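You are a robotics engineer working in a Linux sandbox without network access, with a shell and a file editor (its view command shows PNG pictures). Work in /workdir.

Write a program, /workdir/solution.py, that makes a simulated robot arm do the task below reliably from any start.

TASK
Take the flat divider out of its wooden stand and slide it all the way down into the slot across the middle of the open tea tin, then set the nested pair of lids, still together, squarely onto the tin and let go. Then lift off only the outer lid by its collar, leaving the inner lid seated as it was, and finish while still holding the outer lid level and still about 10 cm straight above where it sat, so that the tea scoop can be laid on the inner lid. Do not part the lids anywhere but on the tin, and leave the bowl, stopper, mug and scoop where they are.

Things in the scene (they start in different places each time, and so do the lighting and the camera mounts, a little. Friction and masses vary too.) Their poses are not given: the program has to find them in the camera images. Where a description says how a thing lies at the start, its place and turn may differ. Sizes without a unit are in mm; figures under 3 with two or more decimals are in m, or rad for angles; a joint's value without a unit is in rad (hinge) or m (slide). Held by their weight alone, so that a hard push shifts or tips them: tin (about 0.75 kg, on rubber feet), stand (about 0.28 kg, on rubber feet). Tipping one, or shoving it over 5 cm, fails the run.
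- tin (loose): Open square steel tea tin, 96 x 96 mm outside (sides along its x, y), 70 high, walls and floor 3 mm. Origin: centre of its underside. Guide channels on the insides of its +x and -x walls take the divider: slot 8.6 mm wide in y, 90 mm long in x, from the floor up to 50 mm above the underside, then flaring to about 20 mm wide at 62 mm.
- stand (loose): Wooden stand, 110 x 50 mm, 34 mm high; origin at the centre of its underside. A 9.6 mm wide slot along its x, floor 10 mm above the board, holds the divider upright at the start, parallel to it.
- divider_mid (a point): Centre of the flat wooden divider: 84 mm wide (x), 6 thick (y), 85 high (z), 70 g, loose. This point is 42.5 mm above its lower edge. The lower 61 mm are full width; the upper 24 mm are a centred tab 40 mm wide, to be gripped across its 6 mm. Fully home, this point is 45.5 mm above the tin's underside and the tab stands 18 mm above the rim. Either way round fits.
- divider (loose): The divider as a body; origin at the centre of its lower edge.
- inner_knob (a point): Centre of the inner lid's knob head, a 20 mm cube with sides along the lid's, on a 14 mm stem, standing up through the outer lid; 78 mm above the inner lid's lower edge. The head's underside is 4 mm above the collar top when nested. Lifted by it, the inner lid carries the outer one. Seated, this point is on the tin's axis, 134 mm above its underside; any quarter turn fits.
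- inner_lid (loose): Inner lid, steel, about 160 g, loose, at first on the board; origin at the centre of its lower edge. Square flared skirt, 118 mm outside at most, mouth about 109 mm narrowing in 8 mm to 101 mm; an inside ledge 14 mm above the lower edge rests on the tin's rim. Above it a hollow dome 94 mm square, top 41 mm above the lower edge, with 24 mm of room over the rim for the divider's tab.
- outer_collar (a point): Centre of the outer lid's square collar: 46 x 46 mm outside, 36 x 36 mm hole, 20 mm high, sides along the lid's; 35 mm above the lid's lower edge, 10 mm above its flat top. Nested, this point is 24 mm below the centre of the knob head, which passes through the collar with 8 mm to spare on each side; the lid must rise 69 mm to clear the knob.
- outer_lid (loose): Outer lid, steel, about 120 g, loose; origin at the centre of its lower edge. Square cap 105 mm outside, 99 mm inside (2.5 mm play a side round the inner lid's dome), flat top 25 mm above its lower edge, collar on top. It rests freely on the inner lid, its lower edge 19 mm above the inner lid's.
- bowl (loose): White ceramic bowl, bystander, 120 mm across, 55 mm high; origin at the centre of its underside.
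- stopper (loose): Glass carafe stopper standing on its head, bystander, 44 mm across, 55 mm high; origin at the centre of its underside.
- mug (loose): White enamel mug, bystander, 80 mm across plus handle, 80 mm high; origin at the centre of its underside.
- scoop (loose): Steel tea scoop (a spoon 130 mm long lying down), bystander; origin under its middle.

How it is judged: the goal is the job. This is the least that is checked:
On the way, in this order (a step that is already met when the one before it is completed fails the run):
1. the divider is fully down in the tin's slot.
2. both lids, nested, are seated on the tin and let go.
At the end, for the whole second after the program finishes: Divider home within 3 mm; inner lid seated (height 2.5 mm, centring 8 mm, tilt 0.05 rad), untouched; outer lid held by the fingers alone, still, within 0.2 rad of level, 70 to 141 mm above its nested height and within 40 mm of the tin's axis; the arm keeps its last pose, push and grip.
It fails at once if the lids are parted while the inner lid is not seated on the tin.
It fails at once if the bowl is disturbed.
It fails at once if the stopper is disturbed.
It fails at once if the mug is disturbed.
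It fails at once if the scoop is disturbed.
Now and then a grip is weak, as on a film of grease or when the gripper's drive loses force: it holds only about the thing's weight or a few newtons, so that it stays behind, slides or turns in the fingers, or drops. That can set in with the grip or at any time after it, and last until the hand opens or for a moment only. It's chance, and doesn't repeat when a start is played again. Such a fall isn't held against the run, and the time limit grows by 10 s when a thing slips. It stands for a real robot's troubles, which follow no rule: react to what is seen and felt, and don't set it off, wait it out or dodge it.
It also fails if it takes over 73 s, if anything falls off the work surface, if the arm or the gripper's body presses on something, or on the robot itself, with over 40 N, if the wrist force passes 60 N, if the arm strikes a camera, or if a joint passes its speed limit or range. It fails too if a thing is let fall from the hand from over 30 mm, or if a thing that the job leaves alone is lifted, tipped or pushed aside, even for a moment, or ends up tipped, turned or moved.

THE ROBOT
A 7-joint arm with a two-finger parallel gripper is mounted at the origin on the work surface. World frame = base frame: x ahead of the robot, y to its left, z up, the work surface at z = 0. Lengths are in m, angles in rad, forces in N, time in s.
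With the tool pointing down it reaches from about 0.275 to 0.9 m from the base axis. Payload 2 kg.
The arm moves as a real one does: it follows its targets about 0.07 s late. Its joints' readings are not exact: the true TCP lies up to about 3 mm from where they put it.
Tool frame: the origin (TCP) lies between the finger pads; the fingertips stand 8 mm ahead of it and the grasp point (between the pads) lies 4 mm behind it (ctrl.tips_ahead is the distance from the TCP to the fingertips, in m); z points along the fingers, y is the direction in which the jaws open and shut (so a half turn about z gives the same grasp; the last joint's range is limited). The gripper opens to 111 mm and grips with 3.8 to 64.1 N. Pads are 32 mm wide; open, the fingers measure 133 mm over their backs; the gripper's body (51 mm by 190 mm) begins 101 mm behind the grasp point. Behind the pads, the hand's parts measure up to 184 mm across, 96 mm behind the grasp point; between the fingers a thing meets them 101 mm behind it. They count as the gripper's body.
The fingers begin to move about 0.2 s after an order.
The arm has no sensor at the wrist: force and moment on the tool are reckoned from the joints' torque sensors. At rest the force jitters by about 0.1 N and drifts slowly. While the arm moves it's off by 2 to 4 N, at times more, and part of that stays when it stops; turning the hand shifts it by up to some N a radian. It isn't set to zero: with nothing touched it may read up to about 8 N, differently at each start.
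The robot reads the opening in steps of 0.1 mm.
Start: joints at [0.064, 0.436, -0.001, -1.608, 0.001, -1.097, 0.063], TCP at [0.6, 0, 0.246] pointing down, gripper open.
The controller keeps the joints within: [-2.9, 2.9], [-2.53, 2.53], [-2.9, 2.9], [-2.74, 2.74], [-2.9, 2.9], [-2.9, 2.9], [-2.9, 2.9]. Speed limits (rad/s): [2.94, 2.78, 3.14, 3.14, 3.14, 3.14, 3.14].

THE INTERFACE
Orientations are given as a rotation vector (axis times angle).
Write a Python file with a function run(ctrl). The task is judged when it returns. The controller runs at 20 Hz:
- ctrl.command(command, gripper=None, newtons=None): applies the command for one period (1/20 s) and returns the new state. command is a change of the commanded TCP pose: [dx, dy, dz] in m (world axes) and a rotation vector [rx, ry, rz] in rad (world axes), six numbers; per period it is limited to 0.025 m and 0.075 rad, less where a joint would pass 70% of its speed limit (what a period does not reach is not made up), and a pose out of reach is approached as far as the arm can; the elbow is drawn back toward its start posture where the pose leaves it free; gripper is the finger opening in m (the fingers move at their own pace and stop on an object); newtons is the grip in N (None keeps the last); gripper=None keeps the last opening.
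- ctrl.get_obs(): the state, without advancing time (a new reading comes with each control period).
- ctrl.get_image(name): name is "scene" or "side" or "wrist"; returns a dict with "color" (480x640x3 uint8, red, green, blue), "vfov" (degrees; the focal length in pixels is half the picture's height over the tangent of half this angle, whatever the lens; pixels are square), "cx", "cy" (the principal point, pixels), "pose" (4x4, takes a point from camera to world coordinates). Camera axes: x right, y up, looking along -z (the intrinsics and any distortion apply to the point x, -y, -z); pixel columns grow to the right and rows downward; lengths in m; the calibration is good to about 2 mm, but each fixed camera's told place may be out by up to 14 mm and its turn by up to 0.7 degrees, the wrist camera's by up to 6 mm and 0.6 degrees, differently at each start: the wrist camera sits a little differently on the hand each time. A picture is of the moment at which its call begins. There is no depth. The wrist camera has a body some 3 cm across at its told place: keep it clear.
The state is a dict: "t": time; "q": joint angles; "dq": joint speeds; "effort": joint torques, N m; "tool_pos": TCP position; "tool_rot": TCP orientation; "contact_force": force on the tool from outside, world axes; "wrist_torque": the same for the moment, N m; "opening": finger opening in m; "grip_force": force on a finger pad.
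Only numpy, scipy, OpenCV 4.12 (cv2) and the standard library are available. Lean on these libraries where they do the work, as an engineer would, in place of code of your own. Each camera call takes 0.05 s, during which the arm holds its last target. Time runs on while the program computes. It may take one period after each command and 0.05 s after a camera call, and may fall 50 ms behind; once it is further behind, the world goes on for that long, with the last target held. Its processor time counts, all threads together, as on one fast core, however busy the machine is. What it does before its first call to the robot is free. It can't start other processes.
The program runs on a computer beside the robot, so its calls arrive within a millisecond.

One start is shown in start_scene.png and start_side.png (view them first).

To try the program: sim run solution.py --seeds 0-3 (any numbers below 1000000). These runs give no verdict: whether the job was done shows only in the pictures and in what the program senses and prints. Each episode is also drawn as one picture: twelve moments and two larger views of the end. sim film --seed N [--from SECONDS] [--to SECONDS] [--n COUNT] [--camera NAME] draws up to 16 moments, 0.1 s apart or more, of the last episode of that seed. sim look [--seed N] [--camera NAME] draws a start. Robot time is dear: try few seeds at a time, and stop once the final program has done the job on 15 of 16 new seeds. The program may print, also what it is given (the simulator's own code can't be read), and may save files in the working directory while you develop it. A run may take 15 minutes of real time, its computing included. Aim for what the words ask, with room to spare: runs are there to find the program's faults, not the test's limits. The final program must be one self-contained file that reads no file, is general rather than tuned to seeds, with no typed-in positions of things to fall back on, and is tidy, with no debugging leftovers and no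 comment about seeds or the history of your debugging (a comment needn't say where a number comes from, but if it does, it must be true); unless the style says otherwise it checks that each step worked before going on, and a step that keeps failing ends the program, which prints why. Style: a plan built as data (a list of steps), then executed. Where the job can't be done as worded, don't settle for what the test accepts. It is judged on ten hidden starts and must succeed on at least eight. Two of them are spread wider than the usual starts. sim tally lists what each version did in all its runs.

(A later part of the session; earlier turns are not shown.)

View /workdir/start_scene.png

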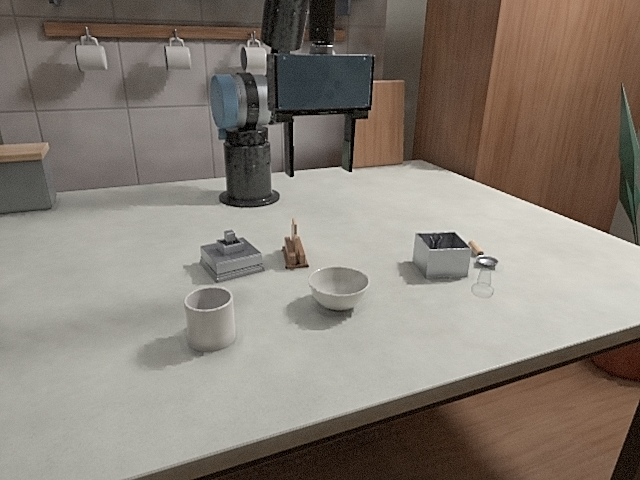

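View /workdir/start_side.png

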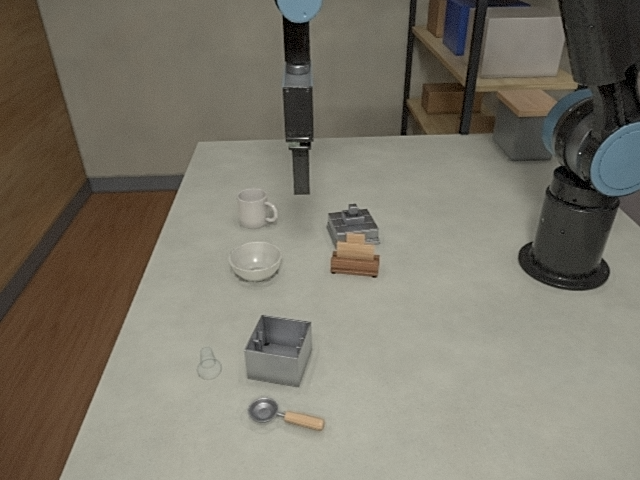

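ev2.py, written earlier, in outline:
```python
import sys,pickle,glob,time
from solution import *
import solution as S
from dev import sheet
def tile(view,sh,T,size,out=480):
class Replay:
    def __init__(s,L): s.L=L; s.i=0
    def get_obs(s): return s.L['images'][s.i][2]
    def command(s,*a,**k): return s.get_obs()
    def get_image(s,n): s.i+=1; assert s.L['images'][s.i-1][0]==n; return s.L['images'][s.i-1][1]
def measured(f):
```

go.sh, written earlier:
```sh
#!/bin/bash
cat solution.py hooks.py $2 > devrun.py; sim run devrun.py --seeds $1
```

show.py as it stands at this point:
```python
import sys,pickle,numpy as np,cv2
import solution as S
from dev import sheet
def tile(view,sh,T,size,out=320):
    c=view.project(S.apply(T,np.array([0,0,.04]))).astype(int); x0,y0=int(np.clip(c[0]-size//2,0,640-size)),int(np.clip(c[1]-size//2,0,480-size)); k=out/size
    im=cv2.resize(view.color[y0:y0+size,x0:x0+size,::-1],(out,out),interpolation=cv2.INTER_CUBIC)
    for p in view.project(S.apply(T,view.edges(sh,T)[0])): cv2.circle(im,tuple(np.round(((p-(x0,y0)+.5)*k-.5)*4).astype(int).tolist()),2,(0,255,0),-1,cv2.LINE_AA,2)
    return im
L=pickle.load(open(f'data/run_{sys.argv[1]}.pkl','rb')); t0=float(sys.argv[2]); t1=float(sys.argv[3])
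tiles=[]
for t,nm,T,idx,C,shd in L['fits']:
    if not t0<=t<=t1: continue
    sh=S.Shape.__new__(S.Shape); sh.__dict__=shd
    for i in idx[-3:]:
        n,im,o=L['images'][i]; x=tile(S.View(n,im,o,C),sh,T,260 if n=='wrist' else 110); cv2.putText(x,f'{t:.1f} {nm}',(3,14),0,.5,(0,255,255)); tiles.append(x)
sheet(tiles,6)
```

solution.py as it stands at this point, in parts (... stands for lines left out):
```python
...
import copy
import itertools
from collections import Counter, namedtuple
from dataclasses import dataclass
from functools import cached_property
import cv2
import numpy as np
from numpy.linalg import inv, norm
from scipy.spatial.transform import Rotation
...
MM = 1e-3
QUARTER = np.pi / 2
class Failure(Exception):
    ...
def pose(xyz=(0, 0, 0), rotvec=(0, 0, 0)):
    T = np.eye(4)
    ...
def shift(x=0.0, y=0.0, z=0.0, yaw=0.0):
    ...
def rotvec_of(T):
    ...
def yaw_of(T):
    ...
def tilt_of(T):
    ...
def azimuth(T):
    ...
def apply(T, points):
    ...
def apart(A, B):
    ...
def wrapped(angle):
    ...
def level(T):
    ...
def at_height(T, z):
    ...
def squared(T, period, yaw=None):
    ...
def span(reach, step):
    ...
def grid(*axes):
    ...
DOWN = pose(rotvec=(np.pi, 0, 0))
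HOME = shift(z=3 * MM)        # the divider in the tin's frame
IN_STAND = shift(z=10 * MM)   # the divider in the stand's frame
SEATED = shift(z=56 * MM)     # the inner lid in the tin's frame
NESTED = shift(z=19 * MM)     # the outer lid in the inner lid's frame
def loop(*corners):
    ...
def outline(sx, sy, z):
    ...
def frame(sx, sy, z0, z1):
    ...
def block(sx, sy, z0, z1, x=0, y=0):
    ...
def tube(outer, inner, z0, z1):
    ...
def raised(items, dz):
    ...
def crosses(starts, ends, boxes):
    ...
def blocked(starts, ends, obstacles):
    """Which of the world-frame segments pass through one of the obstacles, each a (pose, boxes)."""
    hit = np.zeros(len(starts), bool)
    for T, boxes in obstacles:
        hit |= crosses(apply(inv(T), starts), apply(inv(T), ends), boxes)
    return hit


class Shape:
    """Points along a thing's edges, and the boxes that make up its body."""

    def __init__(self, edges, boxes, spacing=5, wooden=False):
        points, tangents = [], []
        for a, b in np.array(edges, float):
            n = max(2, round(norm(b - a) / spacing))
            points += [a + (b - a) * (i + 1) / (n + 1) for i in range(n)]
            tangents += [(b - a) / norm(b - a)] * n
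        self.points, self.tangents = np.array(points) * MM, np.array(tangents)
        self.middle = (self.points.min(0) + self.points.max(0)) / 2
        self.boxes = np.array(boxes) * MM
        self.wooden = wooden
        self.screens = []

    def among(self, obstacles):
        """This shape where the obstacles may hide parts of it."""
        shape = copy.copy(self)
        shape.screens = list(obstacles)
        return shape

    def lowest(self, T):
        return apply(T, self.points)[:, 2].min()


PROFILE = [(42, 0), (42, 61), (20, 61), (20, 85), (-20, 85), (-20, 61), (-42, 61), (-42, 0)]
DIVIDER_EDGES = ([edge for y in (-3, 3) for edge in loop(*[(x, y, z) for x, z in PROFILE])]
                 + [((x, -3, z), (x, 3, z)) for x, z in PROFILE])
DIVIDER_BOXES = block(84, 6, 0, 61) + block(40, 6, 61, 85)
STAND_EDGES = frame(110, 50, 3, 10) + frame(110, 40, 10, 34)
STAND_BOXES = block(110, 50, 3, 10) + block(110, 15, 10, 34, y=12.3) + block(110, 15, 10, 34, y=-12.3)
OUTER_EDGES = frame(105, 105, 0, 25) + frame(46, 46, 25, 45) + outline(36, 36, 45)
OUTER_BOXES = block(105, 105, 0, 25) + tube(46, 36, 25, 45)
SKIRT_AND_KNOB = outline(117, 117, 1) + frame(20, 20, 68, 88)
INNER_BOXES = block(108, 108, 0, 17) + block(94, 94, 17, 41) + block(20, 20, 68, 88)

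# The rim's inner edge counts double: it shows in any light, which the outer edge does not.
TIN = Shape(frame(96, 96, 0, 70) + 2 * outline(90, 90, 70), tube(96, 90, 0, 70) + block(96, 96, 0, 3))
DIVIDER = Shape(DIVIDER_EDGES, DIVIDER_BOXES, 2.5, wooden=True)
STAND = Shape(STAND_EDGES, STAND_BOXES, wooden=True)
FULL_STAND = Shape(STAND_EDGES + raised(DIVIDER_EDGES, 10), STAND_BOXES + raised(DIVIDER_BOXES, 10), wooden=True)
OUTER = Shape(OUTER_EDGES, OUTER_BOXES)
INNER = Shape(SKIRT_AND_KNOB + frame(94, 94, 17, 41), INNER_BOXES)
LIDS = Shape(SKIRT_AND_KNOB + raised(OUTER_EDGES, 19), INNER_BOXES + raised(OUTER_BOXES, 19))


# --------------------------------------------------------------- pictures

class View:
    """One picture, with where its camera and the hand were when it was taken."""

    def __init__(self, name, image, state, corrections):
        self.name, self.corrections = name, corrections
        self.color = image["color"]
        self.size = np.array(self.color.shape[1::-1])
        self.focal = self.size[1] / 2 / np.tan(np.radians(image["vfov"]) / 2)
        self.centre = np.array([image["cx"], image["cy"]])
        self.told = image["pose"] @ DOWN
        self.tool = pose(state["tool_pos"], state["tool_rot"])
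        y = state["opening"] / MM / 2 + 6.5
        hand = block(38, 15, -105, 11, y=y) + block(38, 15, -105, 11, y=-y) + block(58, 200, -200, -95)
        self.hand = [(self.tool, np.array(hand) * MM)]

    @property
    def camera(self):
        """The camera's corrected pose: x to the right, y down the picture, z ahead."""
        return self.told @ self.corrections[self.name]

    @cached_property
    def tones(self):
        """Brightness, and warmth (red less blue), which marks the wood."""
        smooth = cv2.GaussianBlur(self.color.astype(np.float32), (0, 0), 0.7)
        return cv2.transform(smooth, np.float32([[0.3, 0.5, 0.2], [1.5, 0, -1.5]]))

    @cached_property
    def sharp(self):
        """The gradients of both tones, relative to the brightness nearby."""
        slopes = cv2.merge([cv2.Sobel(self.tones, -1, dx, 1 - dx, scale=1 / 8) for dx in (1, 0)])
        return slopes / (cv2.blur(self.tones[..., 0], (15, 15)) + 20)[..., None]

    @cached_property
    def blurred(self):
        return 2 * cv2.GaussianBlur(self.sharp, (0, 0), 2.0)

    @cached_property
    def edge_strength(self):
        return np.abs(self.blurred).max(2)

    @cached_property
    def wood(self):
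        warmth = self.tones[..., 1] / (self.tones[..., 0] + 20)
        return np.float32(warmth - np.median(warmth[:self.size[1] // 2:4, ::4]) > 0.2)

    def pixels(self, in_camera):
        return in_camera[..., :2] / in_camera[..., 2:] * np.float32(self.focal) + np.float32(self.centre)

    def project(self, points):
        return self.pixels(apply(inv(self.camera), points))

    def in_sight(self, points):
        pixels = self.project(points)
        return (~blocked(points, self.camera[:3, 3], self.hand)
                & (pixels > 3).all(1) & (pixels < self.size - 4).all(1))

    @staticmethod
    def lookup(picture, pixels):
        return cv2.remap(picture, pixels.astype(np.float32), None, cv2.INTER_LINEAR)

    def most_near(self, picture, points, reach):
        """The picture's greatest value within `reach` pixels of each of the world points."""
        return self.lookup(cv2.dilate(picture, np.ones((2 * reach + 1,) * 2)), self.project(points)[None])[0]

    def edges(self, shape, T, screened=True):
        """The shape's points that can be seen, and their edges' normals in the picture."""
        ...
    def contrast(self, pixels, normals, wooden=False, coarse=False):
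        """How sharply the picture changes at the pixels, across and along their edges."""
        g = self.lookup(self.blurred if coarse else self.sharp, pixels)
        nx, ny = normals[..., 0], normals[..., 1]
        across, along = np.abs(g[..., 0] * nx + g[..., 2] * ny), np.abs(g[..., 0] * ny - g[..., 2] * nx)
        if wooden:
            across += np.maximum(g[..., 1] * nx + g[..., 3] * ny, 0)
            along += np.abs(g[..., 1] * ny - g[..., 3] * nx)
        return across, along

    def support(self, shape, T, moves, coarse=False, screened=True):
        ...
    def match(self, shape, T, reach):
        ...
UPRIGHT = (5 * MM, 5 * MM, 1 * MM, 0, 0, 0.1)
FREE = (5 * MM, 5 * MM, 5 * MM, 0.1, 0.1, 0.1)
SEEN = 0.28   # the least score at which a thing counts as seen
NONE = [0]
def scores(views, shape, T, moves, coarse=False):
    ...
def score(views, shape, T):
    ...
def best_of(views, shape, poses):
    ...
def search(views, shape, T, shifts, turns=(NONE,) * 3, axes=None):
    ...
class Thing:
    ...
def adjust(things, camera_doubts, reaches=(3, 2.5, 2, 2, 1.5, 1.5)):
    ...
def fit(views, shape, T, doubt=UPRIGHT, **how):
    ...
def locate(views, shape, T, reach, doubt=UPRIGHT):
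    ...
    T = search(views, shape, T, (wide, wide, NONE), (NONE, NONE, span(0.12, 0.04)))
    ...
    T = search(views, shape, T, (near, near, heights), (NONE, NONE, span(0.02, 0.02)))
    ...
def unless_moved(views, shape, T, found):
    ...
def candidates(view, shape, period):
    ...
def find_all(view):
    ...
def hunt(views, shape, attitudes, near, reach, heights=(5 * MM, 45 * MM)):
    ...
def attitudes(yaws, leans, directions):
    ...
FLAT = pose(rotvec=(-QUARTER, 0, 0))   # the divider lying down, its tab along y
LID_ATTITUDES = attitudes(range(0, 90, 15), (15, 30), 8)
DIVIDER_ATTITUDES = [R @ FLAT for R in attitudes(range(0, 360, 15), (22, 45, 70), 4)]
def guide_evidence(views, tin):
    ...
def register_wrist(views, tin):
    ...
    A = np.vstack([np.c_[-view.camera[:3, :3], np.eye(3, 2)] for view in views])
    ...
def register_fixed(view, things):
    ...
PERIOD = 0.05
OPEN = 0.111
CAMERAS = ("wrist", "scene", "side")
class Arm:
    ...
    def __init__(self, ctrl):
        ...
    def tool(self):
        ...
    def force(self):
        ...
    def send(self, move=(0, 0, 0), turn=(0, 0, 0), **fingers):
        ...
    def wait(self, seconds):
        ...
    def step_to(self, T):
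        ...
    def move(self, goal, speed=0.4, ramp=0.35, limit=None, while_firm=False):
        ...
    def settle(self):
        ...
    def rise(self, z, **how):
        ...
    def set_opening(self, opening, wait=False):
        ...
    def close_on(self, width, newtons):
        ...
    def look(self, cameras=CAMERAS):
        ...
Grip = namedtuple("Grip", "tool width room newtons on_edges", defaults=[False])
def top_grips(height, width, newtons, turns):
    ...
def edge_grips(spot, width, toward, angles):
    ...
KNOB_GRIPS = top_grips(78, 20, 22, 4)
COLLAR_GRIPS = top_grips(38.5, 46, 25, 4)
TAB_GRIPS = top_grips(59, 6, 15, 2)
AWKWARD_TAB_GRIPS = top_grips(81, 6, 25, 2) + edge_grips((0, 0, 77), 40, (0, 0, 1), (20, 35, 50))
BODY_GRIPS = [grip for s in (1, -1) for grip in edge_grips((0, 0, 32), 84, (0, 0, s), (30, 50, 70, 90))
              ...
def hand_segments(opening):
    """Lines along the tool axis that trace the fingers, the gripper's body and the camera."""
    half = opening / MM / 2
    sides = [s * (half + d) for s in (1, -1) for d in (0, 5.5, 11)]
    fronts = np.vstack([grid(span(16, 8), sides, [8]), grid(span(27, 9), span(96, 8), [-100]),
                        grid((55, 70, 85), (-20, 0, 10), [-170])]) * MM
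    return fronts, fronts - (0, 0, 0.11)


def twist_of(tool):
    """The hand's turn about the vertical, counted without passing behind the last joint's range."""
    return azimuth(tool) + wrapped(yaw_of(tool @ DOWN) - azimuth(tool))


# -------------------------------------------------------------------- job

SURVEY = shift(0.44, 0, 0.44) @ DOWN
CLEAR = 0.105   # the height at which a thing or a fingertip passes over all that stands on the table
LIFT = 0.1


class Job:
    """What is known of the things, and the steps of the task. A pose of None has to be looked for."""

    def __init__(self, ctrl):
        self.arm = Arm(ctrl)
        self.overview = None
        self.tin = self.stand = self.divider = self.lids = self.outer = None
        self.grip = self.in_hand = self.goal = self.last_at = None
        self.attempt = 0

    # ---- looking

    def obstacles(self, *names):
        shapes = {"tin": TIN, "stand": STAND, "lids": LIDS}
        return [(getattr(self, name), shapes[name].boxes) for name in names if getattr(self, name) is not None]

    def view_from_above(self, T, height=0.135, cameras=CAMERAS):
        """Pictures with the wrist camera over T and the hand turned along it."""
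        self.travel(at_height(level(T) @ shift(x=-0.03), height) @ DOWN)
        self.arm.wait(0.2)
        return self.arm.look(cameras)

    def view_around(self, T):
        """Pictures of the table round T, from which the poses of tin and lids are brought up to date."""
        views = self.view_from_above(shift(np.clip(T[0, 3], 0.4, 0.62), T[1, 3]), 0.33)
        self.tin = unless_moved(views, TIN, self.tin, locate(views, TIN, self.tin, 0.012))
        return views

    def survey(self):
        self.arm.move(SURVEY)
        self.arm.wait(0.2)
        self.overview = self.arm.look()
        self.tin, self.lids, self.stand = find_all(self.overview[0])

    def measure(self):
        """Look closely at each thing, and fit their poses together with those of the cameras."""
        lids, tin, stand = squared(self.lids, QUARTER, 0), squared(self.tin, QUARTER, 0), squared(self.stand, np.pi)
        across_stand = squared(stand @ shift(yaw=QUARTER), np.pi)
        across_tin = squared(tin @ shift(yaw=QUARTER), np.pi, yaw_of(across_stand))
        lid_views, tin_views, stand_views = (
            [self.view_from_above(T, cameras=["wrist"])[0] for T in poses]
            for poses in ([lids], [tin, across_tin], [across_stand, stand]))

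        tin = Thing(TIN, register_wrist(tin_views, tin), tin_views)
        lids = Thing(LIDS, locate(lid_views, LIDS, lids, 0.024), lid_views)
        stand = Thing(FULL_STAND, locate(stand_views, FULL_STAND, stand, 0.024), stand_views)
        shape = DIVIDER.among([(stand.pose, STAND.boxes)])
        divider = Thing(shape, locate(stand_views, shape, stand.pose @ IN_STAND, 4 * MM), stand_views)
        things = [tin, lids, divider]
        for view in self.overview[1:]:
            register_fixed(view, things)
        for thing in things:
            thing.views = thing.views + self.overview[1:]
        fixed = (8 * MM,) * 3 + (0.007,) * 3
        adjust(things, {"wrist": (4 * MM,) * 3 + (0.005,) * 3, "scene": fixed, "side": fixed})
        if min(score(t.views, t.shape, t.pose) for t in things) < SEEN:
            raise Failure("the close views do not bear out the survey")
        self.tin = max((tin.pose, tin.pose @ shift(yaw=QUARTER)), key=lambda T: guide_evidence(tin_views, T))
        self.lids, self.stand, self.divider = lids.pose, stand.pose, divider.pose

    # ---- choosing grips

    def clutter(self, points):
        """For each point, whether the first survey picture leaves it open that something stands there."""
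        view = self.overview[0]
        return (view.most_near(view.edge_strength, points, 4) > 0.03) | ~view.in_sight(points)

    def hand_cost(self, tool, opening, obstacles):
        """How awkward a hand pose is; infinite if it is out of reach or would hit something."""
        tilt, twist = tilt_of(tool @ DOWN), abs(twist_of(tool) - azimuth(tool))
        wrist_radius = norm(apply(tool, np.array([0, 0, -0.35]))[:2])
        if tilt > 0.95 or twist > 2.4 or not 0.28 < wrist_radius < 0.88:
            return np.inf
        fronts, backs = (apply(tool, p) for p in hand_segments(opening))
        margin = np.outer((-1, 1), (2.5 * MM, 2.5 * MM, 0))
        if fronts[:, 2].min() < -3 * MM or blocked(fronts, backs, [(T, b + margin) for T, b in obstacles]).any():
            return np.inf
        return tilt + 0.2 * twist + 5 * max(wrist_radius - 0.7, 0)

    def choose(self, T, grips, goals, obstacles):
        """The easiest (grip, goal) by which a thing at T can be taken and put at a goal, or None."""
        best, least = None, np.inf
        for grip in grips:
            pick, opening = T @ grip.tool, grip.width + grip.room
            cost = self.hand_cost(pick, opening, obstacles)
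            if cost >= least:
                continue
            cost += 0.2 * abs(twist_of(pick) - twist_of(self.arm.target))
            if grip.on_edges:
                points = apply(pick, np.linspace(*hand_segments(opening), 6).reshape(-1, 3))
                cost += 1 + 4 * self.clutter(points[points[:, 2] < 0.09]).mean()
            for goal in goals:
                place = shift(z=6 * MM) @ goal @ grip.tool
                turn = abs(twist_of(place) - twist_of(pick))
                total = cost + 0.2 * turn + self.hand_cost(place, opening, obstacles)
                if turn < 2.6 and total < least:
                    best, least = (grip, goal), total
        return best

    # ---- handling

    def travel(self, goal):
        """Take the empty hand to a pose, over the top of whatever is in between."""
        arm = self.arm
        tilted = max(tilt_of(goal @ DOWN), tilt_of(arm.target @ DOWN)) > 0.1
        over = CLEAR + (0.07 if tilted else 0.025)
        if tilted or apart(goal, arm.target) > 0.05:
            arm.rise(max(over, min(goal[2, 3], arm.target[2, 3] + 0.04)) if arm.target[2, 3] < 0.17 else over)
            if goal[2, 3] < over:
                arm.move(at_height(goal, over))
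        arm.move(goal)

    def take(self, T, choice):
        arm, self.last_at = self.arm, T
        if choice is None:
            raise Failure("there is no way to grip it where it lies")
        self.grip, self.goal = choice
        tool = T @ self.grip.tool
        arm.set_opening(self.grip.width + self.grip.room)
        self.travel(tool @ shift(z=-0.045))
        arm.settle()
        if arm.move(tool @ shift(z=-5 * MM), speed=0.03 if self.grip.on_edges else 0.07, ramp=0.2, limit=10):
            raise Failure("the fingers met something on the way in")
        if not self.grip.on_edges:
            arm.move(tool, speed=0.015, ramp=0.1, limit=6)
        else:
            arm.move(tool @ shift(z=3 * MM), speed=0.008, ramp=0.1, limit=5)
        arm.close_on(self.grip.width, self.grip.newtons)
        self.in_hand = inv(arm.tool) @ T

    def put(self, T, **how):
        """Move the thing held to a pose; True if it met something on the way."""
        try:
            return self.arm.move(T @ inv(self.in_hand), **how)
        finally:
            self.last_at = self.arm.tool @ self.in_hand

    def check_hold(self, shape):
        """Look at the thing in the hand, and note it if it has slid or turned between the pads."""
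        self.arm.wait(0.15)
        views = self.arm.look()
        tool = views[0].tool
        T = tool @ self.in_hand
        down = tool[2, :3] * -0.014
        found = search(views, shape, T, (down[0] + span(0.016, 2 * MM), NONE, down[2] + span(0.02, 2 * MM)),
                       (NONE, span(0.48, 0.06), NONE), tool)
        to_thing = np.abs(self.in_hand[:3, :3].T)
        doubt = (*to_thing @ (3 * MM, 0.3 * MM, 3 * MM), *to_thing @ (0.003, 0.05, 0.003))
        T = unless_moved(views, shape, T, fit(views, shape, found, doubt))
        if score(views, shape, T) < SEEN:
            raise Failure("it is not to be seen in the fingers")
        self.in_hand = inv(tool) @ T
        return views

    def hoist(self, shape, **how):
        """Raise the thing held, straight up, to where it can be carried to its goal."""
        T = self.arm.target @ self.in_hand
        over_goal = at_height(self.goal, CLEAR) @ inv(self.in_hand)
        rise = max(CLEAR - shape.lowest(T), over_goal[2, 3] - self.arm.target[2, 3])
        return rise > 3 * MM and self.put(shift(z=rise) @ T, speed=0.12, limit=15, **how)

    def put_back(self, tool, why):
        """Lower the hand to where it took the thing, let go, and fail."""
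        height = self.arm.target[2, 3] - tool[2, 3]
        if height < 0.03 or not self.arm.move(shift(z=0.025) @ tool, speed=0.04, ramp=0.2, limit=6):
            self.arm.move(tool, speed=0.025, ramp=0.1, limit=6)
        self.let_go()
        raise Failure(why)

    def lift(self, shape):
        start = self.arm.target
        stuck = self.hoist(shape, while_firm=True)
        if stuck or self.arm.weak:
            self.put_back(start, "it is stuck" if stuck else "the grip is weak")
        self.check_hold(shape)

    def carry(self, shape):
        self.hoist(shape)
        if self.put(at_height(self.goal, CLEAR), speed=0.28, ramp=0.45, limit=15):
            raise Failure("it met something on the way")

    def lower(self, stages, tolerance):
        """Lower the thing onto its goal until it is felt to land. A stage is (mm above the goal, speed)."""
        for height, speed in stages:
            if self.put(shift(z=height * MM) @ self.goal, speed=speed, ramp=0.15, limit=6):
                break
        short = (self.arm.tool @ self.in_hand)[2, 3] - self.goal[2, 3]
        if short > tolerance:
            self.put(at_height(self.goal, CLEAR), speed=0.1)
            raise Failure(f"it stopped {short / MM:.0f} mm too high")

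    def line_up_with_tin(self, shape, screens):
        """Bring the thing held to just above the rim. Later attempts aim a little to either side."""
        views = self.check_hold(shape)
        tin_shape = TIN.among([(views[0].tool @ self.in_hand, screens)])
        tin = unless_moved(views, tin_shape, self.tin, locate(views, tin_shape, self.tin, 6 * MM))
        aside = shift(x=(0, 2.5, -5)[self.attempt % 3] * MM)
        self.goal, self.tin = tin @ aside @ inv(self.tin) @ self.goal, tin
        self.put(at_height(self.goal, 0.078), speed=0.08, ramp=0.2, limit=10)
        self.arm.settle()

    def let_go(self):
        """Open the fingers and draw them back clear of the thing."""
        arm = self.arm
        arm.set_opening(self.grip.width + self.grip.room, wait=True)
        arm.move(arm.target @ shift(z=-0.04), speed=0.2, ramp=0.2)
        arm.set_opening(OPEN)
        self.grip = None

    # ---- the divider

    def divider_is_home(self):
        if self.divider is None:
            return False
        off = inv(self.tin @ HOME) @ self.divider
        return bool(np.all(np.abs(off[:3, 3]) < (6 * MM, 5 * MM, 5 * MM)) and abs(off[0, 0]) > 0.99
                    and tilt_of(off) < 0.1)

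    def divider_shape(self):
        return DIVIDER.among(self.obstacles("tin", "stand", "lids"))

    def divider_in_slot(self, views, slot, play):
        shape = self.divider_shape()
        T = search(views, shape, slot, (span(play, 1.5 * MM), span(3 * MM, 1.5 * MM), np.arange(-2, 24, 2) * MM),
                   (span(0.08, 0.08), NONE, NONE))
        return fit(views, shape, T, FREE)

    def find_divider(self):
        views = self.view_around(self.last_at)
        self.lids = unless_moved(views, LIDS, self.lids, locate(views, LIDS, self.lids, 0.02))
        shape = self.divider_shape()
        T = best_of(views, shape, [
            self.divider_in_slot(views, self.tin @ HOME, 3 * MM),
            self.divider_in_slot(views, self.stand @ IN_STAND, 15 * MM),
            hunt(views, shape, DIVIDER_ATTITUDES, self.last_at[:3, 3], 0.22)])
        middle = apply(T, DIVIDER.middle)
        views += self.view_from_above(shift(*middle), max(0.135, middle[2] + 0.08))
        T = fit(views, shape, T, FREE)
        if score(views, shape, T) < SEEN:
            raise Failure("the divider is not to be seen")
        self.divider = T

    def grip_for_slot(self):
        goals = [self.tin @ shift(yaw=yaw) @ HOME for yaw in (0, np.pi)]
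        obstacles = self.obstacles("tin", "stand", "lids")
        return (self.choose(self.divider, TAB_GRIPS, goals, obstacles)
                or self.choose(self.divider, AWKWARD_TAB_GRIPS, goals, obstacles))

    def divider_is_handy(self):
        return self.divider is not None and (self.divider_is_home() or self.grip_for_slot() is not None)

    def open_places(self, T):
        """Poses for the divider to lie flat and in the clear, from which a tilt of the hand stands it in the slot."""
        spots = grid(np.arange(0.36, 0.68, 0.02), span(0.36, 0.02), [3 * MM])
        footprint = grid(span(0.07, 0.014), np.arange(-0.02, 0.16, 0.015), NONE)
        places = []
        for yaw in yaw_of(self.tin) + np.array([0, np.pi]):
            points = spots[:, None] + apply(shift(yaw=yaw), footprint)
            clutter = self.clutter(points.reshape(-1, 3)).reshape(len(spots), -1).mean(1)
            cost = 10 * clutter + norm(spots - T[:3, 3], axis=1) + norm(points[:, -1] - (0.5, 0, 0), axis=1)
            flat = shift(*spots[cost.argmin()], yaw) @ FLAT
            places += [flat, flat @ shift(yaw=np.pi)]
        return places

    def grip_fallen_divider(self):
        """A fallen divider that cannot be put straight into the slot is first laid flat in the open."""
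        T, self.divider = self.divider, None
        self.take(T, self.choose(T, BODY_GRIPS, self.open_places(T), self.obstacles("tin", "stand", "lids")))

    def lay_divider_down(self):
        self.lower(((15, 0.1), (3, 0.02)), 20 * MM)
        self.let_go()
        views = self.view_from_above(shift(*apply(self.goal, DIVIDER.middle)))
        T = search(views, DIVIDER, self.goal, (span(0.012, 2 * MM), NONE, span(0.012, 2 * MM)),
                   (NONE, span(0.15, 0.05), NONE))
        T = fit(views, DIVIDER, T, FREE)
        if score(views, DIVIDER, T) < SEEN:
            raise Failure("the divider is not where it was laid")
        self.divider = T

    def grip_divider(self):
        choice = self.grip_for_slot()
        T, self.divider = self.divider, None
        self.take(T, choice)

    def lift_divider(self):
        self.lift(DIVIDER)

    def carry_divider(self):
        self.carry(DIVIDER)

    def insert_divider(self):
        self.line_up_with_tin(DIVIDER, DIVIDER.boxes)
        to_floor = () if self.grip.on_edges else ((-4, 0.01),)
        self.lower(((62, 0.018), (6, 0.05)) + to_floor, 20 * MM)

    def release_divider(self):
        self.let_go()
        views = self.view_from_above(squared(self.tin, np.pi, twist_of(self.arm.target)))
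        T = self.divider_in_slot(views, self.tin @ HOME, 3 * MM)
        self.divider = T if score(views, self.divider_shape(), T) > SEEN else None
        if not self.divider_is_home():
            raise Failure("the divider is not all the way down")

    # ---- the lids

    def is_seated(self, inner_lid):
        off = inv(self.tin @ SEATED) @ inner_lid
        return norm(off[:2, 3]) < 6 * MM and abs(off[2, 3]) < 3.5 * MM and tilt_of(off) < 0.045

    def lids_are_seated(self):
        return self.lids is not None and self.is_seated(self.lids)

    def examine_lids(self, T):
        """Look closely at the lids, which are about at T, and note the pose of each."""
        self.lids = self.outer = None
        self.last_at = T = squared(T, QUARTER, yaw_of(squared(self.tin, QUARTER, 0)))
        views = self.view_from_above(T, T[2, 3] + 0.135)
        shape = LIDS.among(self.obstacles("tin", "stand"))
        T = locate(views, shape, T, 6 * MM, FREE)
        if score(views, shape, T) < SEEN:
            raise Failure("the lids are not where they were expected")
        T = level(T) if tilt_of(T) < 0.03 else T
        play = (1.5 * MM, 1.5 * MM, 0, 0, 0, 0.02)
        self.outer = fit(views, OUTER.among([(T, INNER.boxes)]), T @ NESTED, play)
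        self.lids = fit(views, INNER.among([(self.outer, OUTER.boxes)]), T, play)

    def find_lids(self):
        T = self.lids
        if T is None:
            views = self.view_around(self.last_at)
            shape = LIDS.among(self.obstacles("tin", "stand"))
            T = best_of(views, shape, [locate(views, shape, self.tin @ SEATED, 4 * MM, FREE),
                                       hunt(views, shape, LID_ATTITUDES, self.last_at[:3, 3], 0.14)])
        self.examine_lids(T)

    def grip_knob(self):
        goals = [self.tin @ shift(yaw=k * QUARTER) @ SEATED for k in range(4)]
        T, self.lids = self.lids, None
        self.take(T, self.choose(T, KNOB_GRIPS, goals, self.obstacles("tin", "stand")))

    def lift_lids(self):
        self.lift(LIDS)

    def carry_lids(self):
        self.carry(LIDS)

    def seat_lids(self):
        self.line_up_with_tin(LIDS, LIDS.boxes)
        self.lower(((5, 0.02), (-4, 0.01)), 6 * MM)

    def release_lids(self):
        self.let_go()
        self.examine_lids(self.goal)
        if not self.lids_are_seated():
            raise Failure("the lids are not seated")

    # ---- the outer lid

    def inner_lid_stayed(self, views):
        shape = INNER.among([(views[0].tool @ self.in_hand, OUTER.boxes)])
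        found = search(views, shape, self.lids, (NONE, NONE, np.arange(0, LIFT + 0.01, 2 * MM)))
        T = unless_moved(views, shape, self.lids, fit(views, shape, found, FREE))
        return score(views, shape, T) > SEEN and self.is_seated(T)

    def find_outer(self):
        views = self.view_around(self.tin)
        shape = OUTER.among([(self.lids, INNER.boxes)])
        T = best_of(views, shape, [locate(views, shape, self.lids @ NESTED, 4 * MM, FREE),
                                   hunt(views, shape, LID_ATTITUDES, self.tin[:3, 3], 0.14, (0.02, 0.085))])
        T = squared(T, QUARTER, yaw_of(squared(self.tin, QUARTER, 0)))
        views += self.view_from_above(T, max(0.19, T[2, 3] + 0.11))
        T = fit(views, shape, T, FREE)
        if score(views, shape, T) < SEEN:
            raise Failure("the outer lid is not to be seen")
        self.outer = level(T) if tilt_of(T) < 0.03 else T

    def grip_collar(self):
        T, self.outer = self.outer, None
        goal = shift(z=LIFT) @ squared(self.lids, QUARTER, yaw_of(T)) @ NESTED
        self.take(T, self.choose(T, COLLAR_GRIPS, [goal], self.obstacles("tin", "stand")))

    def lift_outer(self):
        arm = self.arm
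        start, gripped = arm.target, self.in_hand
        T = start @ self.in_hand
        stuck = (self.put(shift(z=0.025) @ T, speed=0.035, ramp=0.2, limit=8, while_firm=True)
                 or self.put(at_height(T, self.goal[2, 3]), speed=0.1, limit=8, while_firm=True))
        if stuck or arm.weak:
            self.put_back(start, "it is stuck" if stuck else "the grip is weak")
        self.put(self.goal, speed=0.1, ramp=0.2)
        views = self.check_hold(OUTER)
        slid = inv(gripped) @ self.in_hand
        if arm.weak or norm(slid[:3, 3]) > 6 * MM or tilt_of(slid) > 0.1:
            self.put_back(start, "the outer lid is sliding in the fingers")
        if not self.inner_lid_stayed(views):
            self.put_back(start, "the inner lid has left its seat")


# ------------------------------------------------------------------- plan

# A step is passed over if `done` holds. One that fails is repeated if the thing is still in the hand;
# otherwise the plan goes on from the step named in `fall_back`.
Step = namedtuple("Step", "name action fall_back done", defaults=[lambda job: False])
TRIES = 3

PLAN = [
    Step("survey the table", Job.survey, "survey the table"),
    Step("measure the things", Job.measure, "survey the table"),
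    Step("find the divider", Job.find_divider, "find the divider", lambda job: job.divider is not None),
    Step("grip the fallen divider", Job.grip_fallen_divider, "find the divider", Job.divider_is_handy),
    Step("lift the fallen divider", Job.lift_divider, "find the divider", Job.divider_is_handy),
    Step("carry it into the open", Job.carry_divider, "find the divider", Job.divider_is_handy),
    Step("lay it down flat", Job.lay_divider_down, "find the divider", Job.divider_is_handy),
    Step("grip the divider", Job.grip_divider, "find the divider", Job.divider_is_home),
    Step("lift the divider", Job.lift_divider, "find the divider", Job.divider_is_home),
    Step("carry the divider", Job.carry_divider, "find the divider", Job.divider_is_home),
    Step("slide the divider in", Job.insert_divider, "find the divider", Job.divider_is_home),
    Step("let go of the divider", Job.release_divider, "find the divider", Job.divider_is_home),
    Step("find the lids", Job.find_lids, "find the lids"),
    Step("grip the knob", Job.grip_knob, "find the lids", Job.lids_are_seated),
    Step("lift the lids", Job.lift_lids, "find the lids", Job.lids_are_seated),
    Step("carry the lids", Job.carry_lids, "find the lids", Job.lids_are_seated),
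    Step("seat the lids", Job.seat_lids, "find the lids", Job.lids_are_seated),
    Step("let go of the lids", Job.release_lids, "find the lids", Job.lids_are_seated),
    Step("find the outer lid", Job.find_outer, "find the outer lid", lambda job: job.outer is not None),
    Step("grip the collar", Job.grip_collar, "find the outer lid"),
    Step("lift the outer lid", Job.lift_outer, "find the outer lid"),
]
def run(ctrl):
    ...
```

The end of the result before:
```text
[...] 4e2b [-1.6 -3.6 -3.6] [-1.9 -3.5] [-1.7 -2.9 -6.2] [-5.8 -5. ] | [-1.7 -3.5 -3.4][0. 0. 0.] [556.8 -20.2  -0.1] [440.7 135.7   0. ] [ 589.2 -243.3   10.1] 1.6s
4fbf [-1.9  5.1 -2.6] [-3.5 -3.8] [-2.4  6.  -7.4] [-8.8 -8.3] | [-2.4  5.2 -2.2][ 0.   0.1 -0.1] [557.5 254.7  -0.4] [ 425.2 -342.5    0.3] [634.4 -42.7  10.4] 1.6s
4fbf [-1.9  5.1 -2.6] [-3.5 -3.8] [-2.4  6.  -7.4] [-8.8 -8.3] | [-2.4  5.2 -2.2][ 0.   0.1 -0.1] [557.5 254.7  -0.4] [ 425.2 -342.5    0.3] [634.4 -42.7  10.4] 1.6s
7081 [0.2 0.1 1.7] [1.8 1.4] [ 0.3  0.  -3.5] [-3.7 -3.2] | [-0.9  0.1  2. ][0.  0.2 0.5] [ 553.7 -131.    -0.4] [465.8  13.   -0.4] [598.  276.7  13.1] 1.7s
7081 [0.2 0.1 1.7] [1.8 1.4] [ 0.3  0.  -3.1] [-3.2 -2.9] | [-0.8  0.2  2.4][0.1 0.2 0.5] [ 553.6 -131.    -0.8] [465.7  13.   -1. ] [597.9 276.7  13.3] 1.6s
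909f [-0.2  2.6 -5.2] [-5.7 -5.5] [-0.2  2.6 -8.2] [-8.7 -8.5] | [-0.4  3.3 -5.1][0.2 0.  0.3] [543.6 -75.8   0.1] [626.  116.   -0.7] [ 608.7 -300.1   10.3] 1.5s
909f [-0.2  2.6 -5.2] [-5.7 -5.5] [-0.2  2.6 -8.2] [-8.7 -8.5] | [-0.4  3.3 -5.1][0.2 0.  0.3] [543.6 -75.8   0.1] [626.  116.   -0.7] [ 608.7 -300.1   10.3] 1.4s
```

```bash
cd /workdir; python3 - <<'E'
s=open('solution.py').read()
def rep(a,b,n=1):
    global s
    assert s.count(a)>=1,a
    s=s.replace(a,b)
a=s.index('        """Pictures of the table round T'); b=s.index("    def survey(self)")
s=s[:a]+'''        """Pictures from high enough to show the table all round T."""
        return self.view_from_above(shift(np.clip(T[0, 3], 0.4, 0.62), T[1, 3]), 0.33)

'''+s[b:]
rep("locate(views, tin_shape, self.tin, 6 * MM)","locate(views, tin_shape, self.tin, 10 * MM)")
open('solution.py','w').write(s)
E
cat > drop.sh <<'E'
#!/bin/bash
# seed step delay
cat > tamper.py <<F
VERBOSE=${4:-False}
_d={}
def tamper(rec,k):
    if CUR[0]=="$2" and 't0' not in _d: _d['t0']=rec.t+$3
    if 't0' in _d and rec.t>=_d['t0'] and 'open' not in _d: _d['open']=1; print('   DROP at',rec.o['tool_pos']*1e3); return dict(k,gripper=rec.o['opening']+.002)
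    if 'open' in _d and rec.t>=_d['t0']+.3 and 'shut' not in _d: _d['shut']=1; return dict(k,gripper=0.) if 'gripper' not in k else k
    return k
F
./go.sh $1 tamper.py
E
chmod +x drop.sh; ./drop.sh 1 "carry the divider" 0.3 True
```

```text
seed 1: ran (20.52 s, 2.77 s of it while the program computed)
  peaks (forces smoothed over 0.04 s; joint_speed as a share of its limit): {'wrist_N': 3.18, 'joint_speed': 0.42}
  printed:
      1.2 s  survey the table: done
            seen <genexpr> TIN [ 595.6 -220.4   -0. ] r[ 0.  -0.  31.6] sc 0.68
            seen <genexpr> LIDS [594.2 -55.    1.3] r[-0.   0.  19.9] sc 0.58
            seen <genexpr> DIVIDER [620.5 216.8  10.8] r[  0.  -0. -17.] sc 0.58
      9.5 s  measure the things: done
            take at [620.5 216.8  10.8] r[  0.  -0. -17.] width 0.006 tilts 0 0 goal [ 595.6 -220.4    3. ] r[ 0.  -0.  31.6]
     12.5 s  grip the divider: done
            moved? DIVIDER False [ 0.5 -0.1  1.1] r[ 0.1  0.6 -0.1] 0.59 0.61
            seen check_hold DIVIDER [621.4 217.2 106.5] r[  0.1  -0.1 -17. ] sc 0.59
     13.8 s  lift the divider: done
       DROP at [619.7 214.  163.5]
     14.8 s  carry the divider: failed, it slipped out of the fingers
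            moved? LIDS False [ 0.7  0.5 -0.1] r[ 0.  -0.  -0.1] 0.56 0.56
            seen find_divider DIVIDER [581.9 133.2   3.3] r[ -28.3 -110.1  111.4] sc 0.50
     19.1 s  find the divider: done
    Traceback (most recent call last):
      File "/workdir/devrun.py", line 1180, in run
        try: _run(REC)
             ~~~~^^^^^
      File "/workdir/devrun.py", line 1108, in run
        step.action(job)
        ~~~~~~~~~~~^^^^^
      File "/workdir/devrun.py", line 1174, in act
        def act(job): CUR[0] = st.name; return st.action(job)
                                               ~~~~~~~~~^^^^^
      File "/workdir/devrun.py", line 936, in grip_fallen_divider
        self.take(T, self.choose(T, BODY_GRIPS, self.open_places(T), self.obstacles("tin", "stand", "lids")))
                                                ~~~~~~~~~~~~~~~~^^^
      File "/workdir/devrun.py", line 927, in open_places
        clutter = self.clutter(points.reshape(-1, 3)).reshape(len(spots), -1).mean(1)
                  ~~~~~~~~~~~~^^^^^^^^^^^^^^^^^^^^^^^
      File "/workdir/devrun.py", line 734, in clutter
        return (view.most_near(view.edge_strength, points, 4) > 0.03) | ~view.in_sight(points)
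                ~~~~~~~~~~~~~~^^^^^^^^^^^^^^^^^^^^^^^^^^^^^^^
      File "/workdir/devrun.py", line 254, in most_near
        return self.lookup(cv2.dilate(picture, np.ones((2 * reach + 1,) * 2)), self.project(points)[None])[0]
               ~~~~~~~~~~~^^^^^^^^^^^^^^^^^^^^^^^^^^^^^^^^^^^^^^^^^^^^^^^^^^^^^^^^^^^^^^^^^^^^^^^^^^^^^^^^
      File "/workdir/devrun.py", line 250, in lookup
        return cv2.remap(picture, pixels.astype(np.float32), None, cv2.INTER_LINEAR)
               ~~~~~~~~~^^^^^^^^^^^^^^^^^^^^^^^^^^^^^^^^^^^^^^^^^^^^^^^^^^^^^^^^^^^^
    cv2.error: OpenCV(4.12.0) /io/opencv/modules/imgproc/src/imgwarp.cpp:1713: error: (-215:Assertion failed) dst.cols < SHRT_MAX && dst.rows < SHRT_MAX && src.cols < SHRT_MAX && src.rows < SHRT_MAX in function 'remap'
    
    
    log 2b42 grip 12.4:15 14.4:0 short []
seed 1 drawn, picture: /workdir/pics/film_33_1.png
1 run
```

```bash
cd /workdir; python3 - <<'E'
s=open('solution.py').read()
def rep(a,b,n=1):
    global s
    assert s.count(a)>=1,a
    s=s.replace(a,b)
rep('''        return self.lookup(cv2.dilate(picture, np.ones((2 * reach + 1,) * 2)), self.project(points)[None])[0]''','''        column, row = np.clip(np.round(self.project(points)), 0, self.size - 1).astype(int).T
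        return cv2.dilate(picture, np.ones((2 * reach + 1,) * 2))[row, column]''')
rep('''    @staticmethod
    def lookup(picture, pixels):
        return cv2.remap(picture, pixels.astype(np.float32), None, cv2.INTER_LINEAR)

''','')
rep("g = self.lookup(self.blurred if coarse else self.sharp, pixels)","g = cv2.remap(self.blurred if coarse else self.sharp, np.float32(pixels), None, cv2.INTER_LINEAR)")
open('solution.py','w').write(s)
E
cat > ev4.py <<'E'
from ev2 import *
j,L=measured('data/run_2b42.pkl')
T=L['fits'][-1][2]; print(fmt(T),T[:3,2],T[:3,1])
j.divider=T; ob=j.obstacles("tin","stand","lids")
for g in AWKWARD_TAB_GRIPS:
    p=T@g.tool; print(np.degrees([tilt_of(p@DOWN),twist_of(p)]),j.hand_cost(p,g.width+g.room,ob),[(round(j.hand_cost(shift(z=.006)@j.tin@shift(yaw=y)@HOME@g.tool,g.width+g.room,ob),2)) for y in (0,np.pi)])
t=time.process_time(); P=j.open_places(T); print(time.process_time()-t,[fmt(p) for p in P])
c=j.choose(T,BODY_GRIPS,P,ob); print(time.process_time()-t,c[0].width,fmt(T@c[0].tool@DOWN),fmt(c[1]@c[0].tool@DOWN))
v=j.overview[0]; im=v.color[...,::-1].copy(); im[cv2.dilate(v.edge_strength,np.ones((9,9)))>.03]//=2
for p in P[::2]:
    for q in v.project(apply(p,DIVIDER.points)): cv2.circle(im,tuple(int(x) for x in q),1,(0,255,0))
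cv2.imwrite('m2.png',im)
for p in P:
    j.divider=p; c=j.grip_for_slot(); print(c and (fmt(p@c[0].tool@DOWN),fmt(c[1]@c[0].tool@DOWN)))
E
python3 ev4.py; sed -i 's/for i in idx\[-3:\]/for i in idx/' show.py; python3 show.py 2b42 15 30; python3 -c "
import cv2,numpy as np
a=cv2.imread('m.png');b=cv2.imread('m2.png');cv2.imwrite('m.png',np.vstack([a,np.pad(b,((0,0),(0,1280),(0,0)))]))"
```

View /workdir/m.png

```text
[581.9 133.2   3.3][ -28.3 -110.1  111.4] [-0.5 -0.9  0. ] [-0. -0. -1.]
[ 89.3 150.6] inf [np.float64(0.18), np.float64(0.45)]
[ 89.3 -29.4] inf [np.float64(0.45), np.float64(0.18)]
[ 109.3 -119.6] inf [inf, np.float64(0.71)]
[109.3  60.4] inf [np.float64(0.49), inf]
[69.3 60.7] inf [np.float64(0.71), inf]
[  69.3 -119.3] inf [inf, np.float64(0.49)]
[ 124.3 -119.7] inf [inf, np.float64(1.32)]
[124.3  60.3] inf [np.float64(0.75), inf]
[54.3 60.7] inf [np.float64(1.32), inf]
[  54.3 -119.3] inf [inf, np.float64(0.75)]
[ 139.3 -119.9] inf [inf, np.float64(1.88)]
[139.3  60.1] inf [np.float64(1.01), inf]
[39.3 60.7] inf [np.float64(1.88), inf]
[  39.3 -119.3] inf [inf, np.float64(1.01)]
0.20098684599999972 ['[500.  40.   3.][-87.5 -24.7  24.7]', '[500.  40.   3.][  30.9 -109.4 -109.4]', '[440. 140.   3.][ -30.9  109.4 -109.4]', '[440. 140.   3.][87.5 24.7 24.7]']
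0.3123371819999998 0.085 [561.3  96.2   9.4][ -0.6   0.5 -29.1] [462.2 103.8   8.5][-0.  -0.  31.6]
('[463.4  99.5  16.9][-20.4 -36.4 -56. ]', '[ 602.9 -232.3   72.9][ 25.4  45.5 -54.6]')
('[463.4  99.5  16.9][-20.4 -36.4 -56. ]', '[ 602.9 -232.3   72.9][ 25.4  45.5 -54.6]')
('[476.6  80.5  16.9][ 20.4  36.4 -56. ]', '[ 588.3 -208.6   72.9][-25.4 -45.5 -54.6]')
('[476.6  80.5  16.9][ 20.4  36.4 -56. ]', '[ 588.3 -208.6   72.9][-25.4 -45.5 -54.6]')
```

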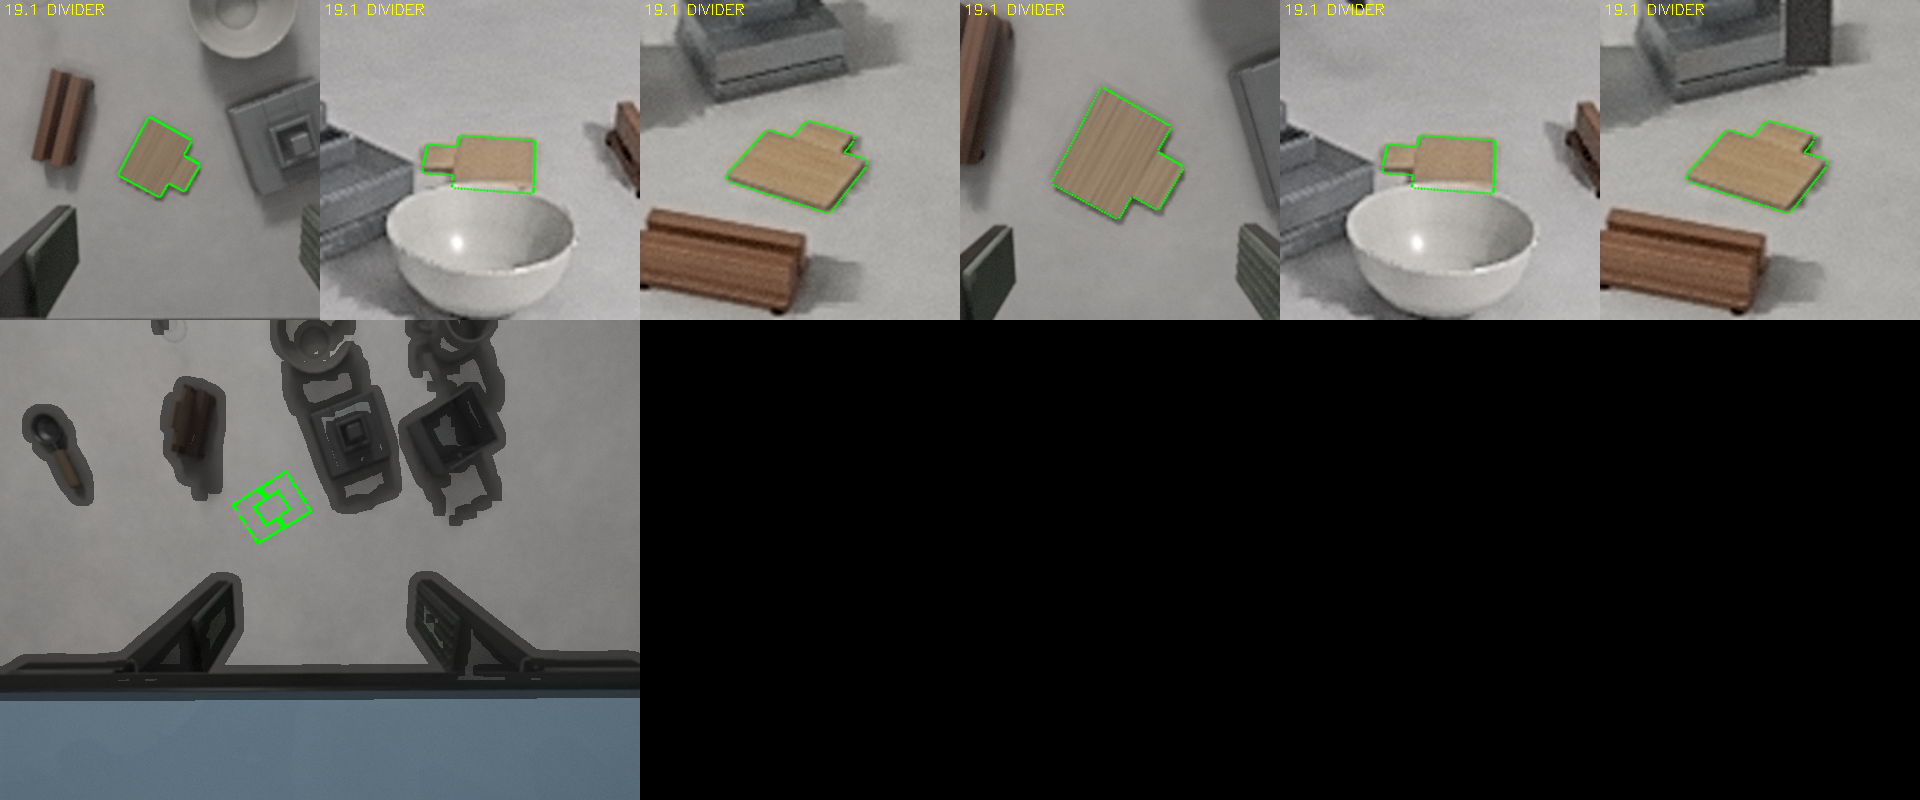

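```bash
cd /workdir; sed -i 's/grid(span(27, 9), span(96, 8), \[-100\])/grid(span(32, 8), span(104, 8), [-92])/; s/grid((55, 70, 85), (-20, 0, 10), \[-170\])/grid((50, 70, 90), span(24, 12), [-165])/' solution.py; ./drop.sh 1 "carry the divider" 0.3 True
```

```text
seed 1: ran (67.26 s, 6.61 s of it while the program computed)
  peaks (forces smoothed over 0.04 s; joint_speed as a share of its limit): {'wrist_N': 45.3, 'joint_speed': 0.42}
  printed:
      1.2 s  survey the table: done
            seen <genexpr> TIN [ 595.7 -220.4    0.3] r[ 0.  -0.  31.5] sc 0.68
            seen <genexpr> LIDS [594.2 -55.    1.6] r[-0.   0.  19.8] sc 0.59
            seen <genexpr> DIVIDER [620.6 216.8  10.9] r[  0.  -0. -17.] sc 0.58
      9.4 s  measure the things: done
            take at [620.6 216.8  10.9] r[  0.  -0. -17.] width 0.006 tilts 0 0 goal [ 595.7 -220.4    3.3] r[ 0.  -0.  31.5]
     12.3 s  grip the divider: done
            moved? DIVIDER False [ 0.5 -0.1  1.3] r[ 0.1  0.7 -0.1] 0.59 0.61
            seen check_hold DIVIDER [621.4 217.2 106.5] r[  0.1  -0.1 -17. ] sc 0.59
     13.7 s  lift the divider: done
       DROP at [619.7 213.9 163.5]
     14.6 s  carry the divider: failed, it slipped out of the fingers
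            moved? LIDS False [ 0.7  0.5 -0.1] r[ 0.  -0.  -0.1] 0.56 0.56
            seen find_divider DIVIDER [588.7 135.8   3.8] r[ -24.4 -112.9  113.7] sc 0.47
     18.7 s  find the divider: done
            take at [588.7 135.8   3.8] r[ -24.4 -112.9  113.7] width 0.085 tilts 1 0 goal [440. 140.   3.] r[ -30.9  109.4 -109.4]
     22.8 s  grip the fallen divider: done
            moved? DIVIDER False [ 0.  -0.5  0.3] r[0.  0.  0.4] 0.47 0.48
            seen check_hold DIVIDER [589.6 135.9 109.7] r[ -24.5 -113.   113.7] sc 0.47
     24.2 s  lift the fallen divider: done
     25.5 s  carry it into the open: done
            short 3.7
            seen lay_divider_down DIVIDER [441.  140.6   5. ] r[ -31.4  110.2 -109.7] sc 0.54
     29.0 s  lay it down flat: done
     29.0 s  grip the divider: failed, there is no way to grip it where it lies
            moved? LIDS False [ 1.2  0.7 -0. ] r[ 0.  -0.  -0.3] 0.50 0.53
            seen find_divider DIVIDER [441.  141.3   5.4] r[ -31.3  110.7 -109.8] sc 0.53
     32.4 s  find the divider: done
            take at [441.  141.3   5.4] r[ -31.3  110.7 -109.8] width 0.085 tilts 1 0 goal [440. 140.   3.] r[ -30.9  109.4 -109.4]
     36.6 s  grip the fallen divider: done
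            moved? DIVIDER False [ 1.1  0.6 -0. ] r[-0.  -0.   1.6] 0.51 0.53
            seen check_hold DIVIDER [441.4 141.4 110.1] r[ -31.2  110.6 -109.7] sc 0.51
     38.0 s  lift the fallen divider: done
     39.0 s  carry it into the open: done
            short 3.7
            seen lay_divider_down DIVIDER [439.5 140.2   5. ] r[ -31.9  109.9 -109.4] sc 0.54
     42.5 s  lay it down flat: done
     42.5 s  grip the divider: failed, there is no way to grip it where it lies
            moved? LIDS False [ 1.2  0.9 -0.1] r[ 0.  -0.  -0.4] 0.50 0.52
            seen find_divider DIVIDER [439.4 140.8   5.3] r[ -31.9  110.2 -109.5] sc 0.54
     45.9 s  find the divider: done
            take at [439.4 140.8   5.3] r[ -31.9  110.2 -109.5] width 0.085 tilts 1 0 goal [440. 140.   3.] r[ -30.9  109.4 -109.4]
     50.4 s  grip the fallen divider: done
     51.3 s  lift the fallen divider: failed, the grip is weak
            moved? LIDS False [ 1.2  0.8 -0.1] r[ 0.  -0.  -0.4] 0.50 0.52
            seen find_divider DIVIDER [439.8 141.6   5.4] r[ -31.5  110.6 -109.8] sc 0.54
     55.4 s  find the divider: done
            take at [439.8 141.6   5.4] r[ -31.5  110.6 -109.8] width 0.085 tilts 1 0 goal [440. 140.   3.] r[ -30.9  109.4 -109.4]
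     59.9 s  grip the fallen divider: done
            moved? DIVIDER False [1.1 0.6 0.4] r[-0.   0.   2.1] 0.48 0.50
            seen check_hold DIVIDER [439.4 142.2 109. ] r[ -31.5  110.7 -109.7] sc 0.48
     61.3 s  lift the fallen divider: done
     62.3 s  carry it into the open: done
            short 2.2
            seen lay_divider_down DIVIDER [439.7 138.7   4.8] r[ -32.   109.7 -109.4] sc 0.54
     65.8 s  lay it down flat: done
     65.8 s  grip the divider: failed, there is no way to grip it where it lies
    Giving up: 'grip the divider' failed 3 times, last because there is no way to grip it where it lies.
    log 2b42 grip 12.2:15 14.2:0 22.3:8 22.4:2 22.4:0 22.5:2 22.6:0 22.6:40 27.5:0 36.1:8 36.2:1 36.4:40 41.0:0 49.9:9 50.0:7 50.1:5 50.2:0 50.2:40 50.4:19 50.5:6 50.8:10 50.9:23 50.9:18 51.0:0 59.4:7 59.4:10 59.5:7 59.5:6 59.7:1 59.7:40 64.3:0 short [3.7 3.7 2.2]
seed 1 drawn, picture: /workdir/pics/film_34_1.png
1 run
```

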